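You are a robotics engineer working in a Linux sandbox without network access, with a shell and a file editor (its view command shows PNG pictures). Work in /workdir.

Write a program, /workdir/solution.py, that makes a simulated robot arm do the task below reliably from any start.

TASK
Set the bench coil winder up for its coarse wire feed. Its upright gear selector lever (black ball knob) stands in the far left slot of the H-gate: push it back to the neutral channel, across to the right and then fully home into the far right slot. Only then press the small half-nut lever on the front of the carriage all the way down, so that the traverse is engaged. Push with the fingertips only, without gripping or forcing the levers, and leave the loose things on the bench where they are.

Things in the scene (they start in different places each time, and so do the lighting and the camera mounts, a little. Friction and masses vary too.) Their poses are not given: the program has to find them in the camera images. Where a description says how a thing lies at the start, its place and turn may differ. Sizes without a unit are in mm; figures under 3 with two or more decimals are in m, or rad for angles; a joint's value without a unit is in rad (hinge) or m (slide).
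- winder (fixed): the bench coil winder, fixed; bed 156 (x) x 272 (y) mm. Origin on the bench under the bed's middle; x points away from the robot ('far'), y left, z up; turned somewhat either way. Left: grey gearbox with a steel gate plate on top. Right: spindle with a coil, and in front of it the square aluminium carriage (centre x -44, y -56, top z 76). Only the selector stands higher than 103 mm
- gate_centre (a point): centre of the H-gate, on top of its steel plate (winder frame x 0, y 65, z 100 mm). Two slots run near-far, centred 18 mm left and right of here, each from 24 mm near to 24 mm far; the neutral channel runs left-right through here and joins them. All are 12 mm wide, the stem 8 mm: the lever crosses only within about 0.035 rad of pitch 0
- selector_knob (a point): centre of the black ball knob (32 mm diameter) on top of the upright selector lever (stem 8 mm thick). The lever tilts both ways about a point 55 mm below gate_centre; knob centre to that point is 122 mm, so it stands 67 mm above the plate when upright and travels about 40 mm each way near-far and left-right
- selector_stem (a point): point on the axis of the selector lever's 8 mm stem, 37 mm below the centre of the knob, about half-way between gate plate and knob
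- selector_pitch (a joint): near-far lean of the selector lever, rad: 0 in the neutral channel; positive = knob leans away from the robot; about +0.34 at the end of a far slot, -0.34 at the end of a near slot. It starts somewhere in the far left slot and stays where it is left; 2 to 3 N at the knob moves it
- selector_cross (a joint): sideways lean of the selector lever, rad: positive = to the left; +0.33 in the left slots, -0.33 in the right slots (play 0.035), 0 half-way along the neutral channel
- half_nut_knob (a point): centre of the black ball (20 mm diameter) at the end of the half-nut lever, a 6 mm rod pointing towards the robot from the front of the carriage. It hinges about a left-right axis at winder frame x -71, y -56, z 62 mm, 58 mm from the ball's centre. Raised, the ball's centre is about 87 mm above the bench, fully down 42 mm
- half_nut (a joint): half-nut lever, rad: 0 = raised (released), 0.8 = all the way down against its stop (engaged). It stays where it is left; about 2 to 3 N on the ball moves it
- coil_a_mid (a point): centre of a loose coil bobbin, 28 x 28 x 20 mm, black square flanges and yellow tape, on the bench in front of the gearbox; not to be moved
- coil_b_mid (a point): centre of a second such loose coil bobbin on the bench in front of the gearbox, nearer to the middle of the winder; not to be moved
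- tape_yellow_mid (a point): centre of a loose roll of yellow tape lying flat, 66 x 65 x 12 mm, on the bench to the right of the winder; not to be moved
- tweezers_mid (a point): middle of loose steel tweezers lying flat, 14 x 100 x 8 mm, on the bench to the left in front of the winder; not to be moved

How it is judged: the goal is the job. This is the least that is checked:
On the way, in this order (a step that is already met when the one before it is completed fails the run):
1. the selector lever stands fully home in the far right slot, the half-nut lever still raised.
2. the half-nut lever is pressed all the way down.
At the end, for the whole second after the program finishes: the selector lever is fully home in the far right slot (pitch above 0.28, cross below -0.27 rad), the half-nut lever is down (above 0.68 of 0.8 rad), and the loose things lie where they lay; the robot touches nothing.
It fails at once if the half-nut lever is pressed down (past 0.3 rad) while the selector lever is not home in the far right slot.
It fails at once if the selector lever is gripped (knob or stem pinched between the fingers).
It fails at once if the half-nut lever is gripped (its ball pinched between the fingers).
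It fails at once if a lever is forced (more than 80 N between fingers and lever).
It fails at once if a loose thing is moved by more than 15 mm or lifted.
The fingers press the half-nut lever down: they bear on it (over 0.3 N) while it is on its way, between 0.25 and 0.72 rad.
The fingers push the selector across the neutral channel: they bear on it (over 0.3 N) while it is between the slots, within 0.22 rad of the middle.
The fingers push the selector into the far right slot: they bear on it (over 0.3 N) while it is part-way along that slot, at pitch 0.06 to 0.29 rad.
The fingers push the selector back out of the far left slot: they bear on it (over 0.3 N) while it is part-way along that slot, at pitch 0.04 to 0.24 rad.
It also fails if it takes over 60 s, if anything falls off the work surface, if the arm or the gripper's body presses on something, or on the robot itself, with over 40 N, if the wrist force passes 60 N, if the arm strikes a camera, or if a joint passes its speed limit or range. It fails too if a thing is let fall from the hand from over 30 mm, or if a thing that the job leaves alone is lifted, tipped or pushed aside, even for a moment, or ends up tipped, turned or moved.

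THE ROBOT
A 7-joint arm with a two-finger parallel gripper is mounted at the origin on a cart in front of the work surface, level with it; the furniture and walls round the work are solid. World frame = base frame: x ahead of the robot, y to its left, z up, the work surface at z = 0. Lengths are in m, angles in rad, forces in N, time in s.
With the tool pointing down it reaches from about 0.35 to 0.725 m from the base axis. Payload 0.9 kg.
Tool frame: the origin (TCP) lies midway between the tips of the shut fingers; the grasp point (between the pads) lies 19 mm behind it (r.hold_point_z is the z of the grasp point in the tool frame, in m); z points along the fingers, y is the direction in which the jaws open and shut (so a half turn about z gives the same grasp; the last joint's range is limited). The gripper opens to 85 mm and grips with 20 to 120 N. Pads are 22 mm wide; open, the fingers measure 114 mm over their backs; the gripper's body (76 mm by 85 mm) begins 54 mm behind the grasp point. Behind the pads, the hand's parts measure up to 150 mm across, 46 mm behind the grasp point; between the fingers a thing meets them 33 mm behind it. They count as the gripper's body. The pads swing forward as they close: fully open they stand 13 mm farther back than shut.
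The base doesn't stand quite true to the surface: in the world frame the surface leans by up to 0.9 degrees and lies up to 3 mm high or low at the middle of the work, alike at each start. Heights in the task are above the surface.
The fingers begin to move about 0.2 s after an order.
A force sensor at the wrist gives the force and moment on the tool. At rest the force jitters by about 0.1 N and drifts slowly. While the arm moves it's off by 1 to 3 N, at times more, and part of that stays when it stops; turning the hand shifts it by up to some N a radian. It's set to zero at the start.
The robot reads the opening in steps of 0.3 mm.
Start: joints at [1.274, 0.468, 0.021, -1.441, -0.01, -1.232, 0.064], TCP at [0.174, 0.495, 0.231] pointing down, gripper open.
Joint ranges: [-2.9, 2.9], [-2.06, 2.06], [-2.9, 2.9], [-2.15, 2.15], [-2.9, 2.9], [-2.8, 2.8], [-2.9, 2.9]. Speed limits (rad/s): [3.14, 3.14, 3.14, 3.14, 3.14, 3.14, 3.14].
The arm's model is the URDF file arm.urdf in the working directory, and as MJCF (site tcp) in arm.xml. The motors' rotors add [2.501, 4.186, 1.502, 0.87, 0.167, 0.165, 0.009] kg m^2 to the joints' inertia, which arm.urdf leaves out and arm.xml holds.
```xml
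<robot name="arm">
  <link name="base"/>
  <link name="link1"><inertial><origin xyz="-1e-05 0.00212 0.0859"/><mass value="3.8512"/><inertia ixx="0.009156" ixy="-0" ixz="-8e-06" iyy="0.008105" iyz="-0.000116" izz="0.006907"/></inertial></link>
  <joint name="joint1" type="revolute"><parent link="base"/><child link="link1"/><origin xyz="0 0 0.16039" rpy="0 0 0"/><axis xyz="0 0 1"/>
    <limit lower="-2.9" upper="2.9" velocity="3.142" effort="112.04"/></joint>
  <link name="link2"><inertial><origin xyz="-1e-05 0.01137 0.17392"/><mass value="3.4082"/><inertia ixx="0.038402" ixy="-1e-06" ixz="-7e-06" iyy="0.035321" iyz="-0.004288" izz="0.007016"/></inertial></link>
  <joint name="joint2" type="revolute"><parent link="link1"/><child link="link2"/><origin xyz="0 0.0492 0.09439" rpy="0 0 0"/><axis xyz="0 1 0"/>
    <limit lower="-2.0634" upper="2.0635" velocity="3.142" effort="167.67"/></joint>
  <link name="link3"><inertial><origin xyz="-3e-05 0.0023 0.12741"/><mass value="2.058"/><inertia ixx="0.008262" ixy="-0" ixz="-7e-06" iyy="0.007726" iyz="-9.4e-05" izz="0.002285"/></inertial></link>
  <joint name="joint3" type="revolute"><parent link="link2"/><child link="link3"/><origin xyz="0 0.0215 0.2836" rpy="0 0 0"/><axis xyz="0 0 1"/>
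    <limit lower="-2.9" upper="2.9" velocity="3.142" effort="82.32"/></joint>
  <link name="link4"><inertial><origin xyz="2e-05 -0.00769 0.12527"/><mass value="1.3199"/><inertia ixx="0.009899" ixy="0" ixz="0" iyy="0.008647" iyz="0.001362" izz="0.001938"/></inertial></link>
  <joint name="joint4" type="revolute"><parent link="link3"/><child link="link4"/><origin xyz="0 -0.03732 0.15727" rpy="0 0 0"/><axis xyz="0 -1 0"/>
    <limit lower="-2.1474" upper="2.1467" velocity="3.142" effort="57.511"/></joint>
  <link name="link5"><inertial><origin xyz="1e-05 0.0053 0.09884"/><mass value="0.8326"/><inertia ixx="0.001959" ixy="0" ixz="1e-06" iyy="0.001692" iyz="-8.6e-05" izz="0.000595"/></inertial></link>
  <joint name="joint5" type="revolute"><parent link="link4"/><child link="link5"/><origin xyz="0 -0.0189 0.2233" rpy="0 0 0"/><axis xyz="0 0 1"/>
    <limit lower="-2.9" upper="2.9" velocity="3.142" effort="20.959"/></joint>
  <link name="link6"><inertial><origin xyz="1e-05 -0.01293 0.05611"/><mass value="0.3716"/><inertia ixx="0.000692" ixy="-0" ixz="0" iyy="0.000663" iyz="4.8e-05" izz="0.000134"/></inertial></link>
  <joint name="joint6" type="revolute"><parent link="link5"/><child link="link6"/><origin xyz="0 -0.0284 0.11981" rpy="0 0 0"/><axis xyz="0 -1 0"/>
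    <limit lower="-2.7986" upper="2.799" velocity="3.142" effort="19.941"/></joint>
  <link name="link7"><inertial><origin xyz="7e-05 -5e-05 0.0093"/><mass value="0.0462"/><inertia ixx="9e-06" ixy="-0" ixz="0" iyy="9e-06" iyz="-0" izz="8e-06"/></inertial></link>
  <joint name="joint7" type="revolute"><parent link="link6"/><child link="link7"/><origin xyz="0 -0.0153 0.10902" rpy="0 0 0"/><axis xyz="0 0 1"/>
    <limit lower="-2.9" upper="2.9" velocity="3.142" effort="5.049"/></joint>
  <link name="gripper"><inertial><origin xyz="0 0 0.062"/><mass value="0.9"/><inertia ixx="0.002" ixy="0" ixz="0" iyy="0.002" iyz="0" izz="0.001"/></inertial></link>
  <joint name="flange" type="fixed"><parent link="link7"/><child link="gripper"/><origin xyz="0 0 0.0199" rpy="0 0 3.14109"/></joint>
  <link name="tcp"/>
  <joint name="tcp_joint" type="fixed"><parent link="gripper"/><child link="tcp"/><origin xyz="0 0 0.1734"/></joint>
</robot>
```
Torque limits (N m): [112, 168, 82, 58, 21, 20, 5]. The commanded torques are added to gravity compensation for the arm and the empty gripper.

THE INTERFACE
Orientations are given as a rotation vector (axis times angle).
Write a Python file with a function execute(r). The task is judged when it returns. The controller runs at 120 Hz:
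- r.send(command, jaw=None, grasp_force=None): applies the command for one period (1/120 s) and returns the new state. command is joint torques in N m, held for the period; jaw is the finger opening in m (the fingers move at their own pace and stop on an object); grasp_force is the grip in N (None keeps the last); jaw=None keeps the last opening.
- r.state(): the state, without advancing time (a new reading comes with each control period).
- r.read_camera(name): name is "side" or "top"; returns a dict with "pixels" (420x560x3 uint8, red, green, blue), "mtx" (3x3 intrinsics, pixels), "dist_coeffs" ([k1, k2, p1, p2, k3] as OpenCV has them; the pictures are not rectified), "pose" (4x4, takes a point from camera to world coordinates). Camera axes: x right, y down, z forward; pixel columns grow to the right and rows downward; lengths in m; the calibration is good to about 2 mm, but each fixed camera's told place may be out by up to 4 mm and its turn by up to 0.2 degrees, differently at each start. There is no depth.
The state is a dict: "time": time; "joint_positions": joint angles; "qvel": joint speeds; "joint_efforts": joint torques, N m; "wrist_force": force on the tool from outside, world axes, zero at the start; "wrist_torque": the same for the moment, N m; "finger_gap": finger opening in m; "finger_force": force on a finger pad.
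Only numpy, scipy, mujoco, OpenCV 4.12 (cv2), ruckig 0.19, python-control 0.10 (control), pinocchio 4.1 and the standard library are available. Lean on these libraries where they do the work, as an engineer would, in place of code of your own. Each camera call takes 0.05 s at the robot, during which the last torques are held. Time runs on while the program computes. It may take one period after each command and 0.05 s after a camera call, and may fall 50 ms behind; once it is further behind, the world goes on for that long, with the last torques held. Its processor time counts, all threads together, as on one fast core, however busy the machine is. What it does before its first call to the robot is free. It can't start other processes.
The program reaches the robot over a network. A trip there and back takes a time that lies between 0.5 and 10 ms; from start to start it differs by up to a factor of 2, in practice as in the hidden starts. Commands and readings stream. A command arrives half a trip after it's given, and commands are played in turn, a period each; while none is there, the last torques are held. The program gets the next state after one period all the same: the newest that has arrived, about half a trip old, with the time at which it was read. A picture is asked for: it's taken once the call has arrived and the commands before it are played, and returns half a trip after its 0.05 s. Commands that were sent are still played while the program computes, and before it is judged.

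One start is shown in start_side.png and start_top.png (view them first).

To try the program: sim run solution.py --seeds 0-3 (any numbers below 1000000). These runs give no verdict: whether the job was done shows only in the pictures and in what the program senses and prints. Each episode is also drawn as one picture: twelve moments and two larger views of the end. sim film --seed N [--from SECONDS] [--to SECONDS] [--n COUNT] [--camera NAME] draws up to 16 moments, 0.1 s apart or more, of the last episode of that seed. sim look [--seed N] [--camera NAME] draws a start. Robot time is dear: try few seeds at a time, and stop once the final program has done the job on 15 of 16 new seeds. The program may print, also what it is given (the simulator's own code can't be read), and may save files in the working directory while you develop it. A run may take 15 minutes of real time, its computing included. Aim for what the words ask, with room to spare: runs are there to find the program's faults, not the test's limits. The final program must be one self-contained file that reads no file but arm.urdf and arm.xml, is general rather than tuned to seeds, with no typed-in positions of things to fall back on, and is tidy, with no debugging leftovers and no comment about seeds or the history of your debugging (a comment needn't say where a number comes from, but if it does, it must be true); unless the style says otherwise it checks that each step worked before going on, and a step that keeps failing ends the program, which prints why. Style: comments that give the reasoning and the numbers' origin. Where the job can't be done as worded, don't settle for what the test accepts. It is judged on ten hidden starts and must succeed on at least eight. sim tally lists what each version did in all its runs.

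View /workdir/start_side.png

View /workdir/start_top.png

```bash
cd /workdir; ls -la; cat arm.xml; sim --help; nproc
```

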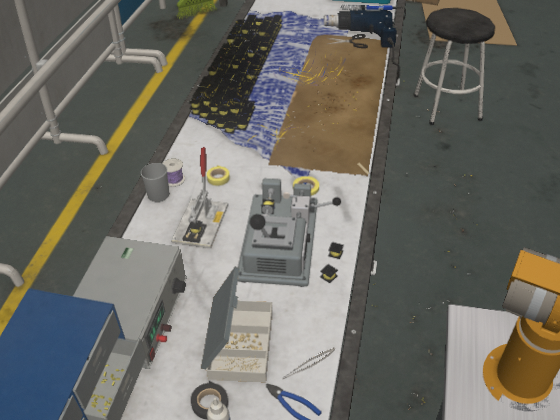

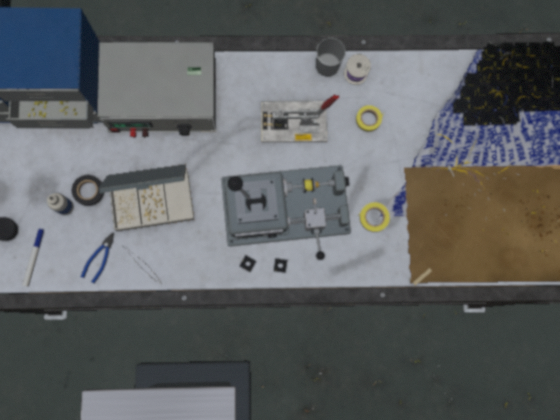

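```text
total 632
drwxr-xr-x  3 agent agent   4096 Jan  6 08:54 .
drwxr-xr-x 23 root  root    4096 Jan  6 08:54 ..
-rw-r--r--  1 agent agent   3454 Jan  1  1970 arm.urdf
-rw-r--r--  1 agent agent   2388 Jan  1  1970 arm.xml
drwxr-xr-x  2 agent agent   4096 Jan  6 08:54 pics
-rw-r--r--  1 agent agent 329167 Jan  1  1970 start_side.png
-rw-r--r--  1 agent agent 294390 Jan  1  1970 start_top.png
<mujoco model="arm">
  <compiler angle="radian" eulerseq="XYZ"/>
  <worldbody>
    <body name="link1" pos="0 0 0.16039" euler="0 0 0">
      <joint name="joint1" axis="0 0 1" range="-2.9 2.9" armature="2.5"/>
      <inertial pos="-1e-05 0.00212 0.0859" mass="3.8512" fullinertia="0.009156 0.008105 0.006907 -0 -8e-06 -0.000116"/>
      <body name="link2" pos="0 0.0492 0.09439" euler="0 0 0">
        <joint name="joint2" axis="0 1 0" range="-2.0634 2.0635" armature="4.19"/>
        <inertial pos="-1e-05 0.01137 0.17392" mass="3.4082" fullinertia="0.038402 0.035321 0.007016 -1e-06 -7e-06 -0.004288"/>
        <body name="link3" pos="0 0.0215 0.2836" euler="0 0 0">
          <joint name="joint3" axis="0 0 1" range="-2.9 2.9" armature="1.5"/>
          <inertial pos="-3e-05 0.0023 0.12741" mass="2.058" fullinertia="0.008262 0.007726 0.002285 -0 -7e-06 -9.4e-05"/>
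          <body name="link4" pos="0 -0.03732 0.15727" euler="0 0 0">
            <joint name="joint4" axis="0 -1 0" range="-2.1474 2.1467" armature="0.87"/>
            <inertial pos="2e-05 -0.00769 0.12527" mass="1.3199" fullinertia="0.009899 0.008647 0.001938 0 0 0.001362"/>
            <body name="link5" pos="0 -0.0189 0.2233" euler="0 0 0">
              <joint name="joint5" axis="0 0 1" range="-2.9 2.9" armature="0.167"/>
              <inertial pos="1e-05 0.0053 0.09884" mass="0.8326" fullinertia="0.001959 0.001692 0.000595 0 1e-06 -8.6e-05"/>
              <body name="link6" pos="0 -0.0284 0.11981" euler="0 0 0">
                <joint name="joint6" axis="0 -1 0" range="-2.7986 2.799" armature="0.165"/>
                <inertial pos="1e-05 -0.01293 0.05611" mass="0.3716" fullinertia="0.000692 0.000663 0.000134 -0 0 4.8e-05"/>
                <body name="link7" pos="0 -0.0153 0.10902" euler="0 0 0">
                  <joint name="joint7" axis="0 0 1" range="-2.9 2.9" armature="0.00859"/>
                  <inertial pos="7e-05 -5e-05 0.0093" mass="0.0462" fullinertia="9e-06 9e-06 8e-06 -0 0 -0"/>
                  <body name="gripper" pos="0 0 0.0199" euler="0 0 3.14109">
                    <inertial pos="0 0 0.062" mass="0.9" diaginertia="0.002 0.002 0.001"/>
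                    <site name="tcp" pos="0 0 0.1734"/>
                  </body>
                </body>
              </body>
            </body>
          </body>
        </body>
      </body>
    </body>
  </worldbody>
</mujoco>usage: sim [-h] {run,look,film,tally} ...

positional arguments:
  {run,look,film,tally}

options:
  -h, --help            show this help message and exit
4
```

```bash
cd /workdir; sim run --help; sim look --help; sim film --help; mkdir -p dev; cat > dev/grab.py <<'E'
import numpy as np, pickle, time, os
def execute(r):
    out={}
    for n in ("top","side"):
        out[n]=r.read_camera(n)
    out['top2']=r.read_camera('top')
    out['state']=r.state()
    k=len([f for f in os.listdir('/workdir/dev') if f.endswith('.pkl')])
    tag="%08x"%(hash(out['top']['pose'].tobytes())&0xffffffff)
    pickle.dump(out,open('/workdir/dev/g_%s.pkl'%tag,'wb'))
    np.set_printoptions(precision=4,suppress=True)
    print(tag, r.hold_point_z)
    for n in ("top","side"):
        print(n,out[n]['mtx'],out[n]['dist_coeffs'],out[n]['pose'])
    print(out['state'])
E
sim run dev/grab.py --seeds 0-1; ls dev pics
```

```text
usage: sim run [-h] [--seeds SEEDS] [--film] program

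positional arguments:
  program

options:
  -h, --help     show this help message and exit
  --seeds SEEDS
  --film
usage: sim look [-h] [--seed SEED] [--camera CAMERA]

options:
  -h, --help       show this help message and exit
  --seed SEED
  --camera CAMERA
usage: sim film [-h] [--seed SEED] [--from START] [--to STOP] [--n N]
                [--camera CAMERA]

options:
  -h, --help       show this help message and exit
  --seed SEED
  --from START
  --to STOP
  --n N
  --camera CAMERA
seed 0: ran (1.46 s)
  peaks (forces smoothed over 0.04 s; joint_speed as a share of its limit): {'wrist_N': 0.02, 'joint_speed': 0.0}
  printed:
    b581bedd -0.0187
    top [[652.1468   0.     278.8752]
     [  0.     652.1468 214.9252]
     [  0.       0.       1.    ]] [0.0648 0.     0.     0.     0.    ] [[ 0.004  -0.9853  0.1709  0.2804]
     [-0.9999 -0.0063 -0.013  -0.2011]
     [ 0.0138 -0.1709 -0.9852  1.4097]
     [ 0.      0.      0.      1.    ]]
    side [[630.0049   0.     286.8559]
     [  0.     630.0049 212.962 ]
     [  0.       0.       1.    ]] [-0.1934  0.      0.      0.      0.    ] [[-0.9818 -0.1128  0.1531  0.2828]
     [-0.1894  0.6505 -0.7355  0.7295]
     [-0.0166 -0.751  -0.66    0.9935]
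     [ 0.      0.      0.      1.    ]]
    {'time': 0.1583, 'joint_positions': array([ 1.2744,  0.469 ,  0.0205, -1.4421, -0.0097, -1.232 ,  0.0644]), 'qvel': array([-0.0002, -0.0001, -0.0004,  0.0003,  0.0009,  0.0005,  0.0008]), 'joint_efforts': array([  0.2018, -21.2122,  -0.8154,   8.2313,  -0.4617,   0.0085,
            -0.0012]), 'wrist_force': array([-0.143 ,  0.1116, -0.1722]), 'wrist_torque': array([-0.0098,  0.0064, -0.0077]), 'finger_force': 0.0, 'finger_gap': 0.08554199999999999}
seed 1: ran (1.46 s)
  peaks (forces smoothed over 0.04 s; joint_speed as a share of its limit): {'wrist_N': 0.02, 'joint_speed': 0.0}
  printed:
    0e622971 -0.0187
    top [[652.1468   0.     278.8752]
     [  0.     652.1468 214.9252]
     [  0.       0.       1.    ]] [0.0648 0.     0.     0.     0.    ] [[-0.0193 -0.989   0.1465  0.2826]
     [-0.9997  0.0167 -0.0193 -0.2126]
     [ 0.0166 -0.1468 -0.989   1.4069]
     [ 0.      0.      0.      1.    ]]
    side [[630.0049   0.     286.8559]
     [  0.     630.0049 212.962 ]
     [  0.       0.       1.    ]] [-0.1934  0.      0.      0.      0.    ] [[-0.985  -0.1065  0.1355  0.3001]
     [-0.1719  0.6628 -0.7288  0.735 ]
     [-0.0122 -0.7412 -0.6711  1.0165]
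     [ 0.      0.      0.      1.    ]]
    {'time': 0.1583, 'joint_positions': array([ 1.2744,  0.4691,  0.0206, -1.4421, -0.0097, -1.232 ,  0.0644]), 'qvel': array([ 0.0006,  0.0004,  0.0011,  0.0011, -0.0006, -0.0001,  0.0011]), 'joint_efforts': array([  0.2041, -21.2134,  -0.8125,   8.2269,  -0.4673,   0.0159,
            -0.0025]), 'wrist_force': array([ 0.0249,  0.1632, -0.0793]), 'wrist_torque': array([0.0046, 0.0003, 0.0076]), 'finger_force': 0.0, 'finger_gap': 0.08554199999999999}
2 run
dev:
g_0e622971.pkl
g_b581bedd.pkl
grab.py

pics:
```

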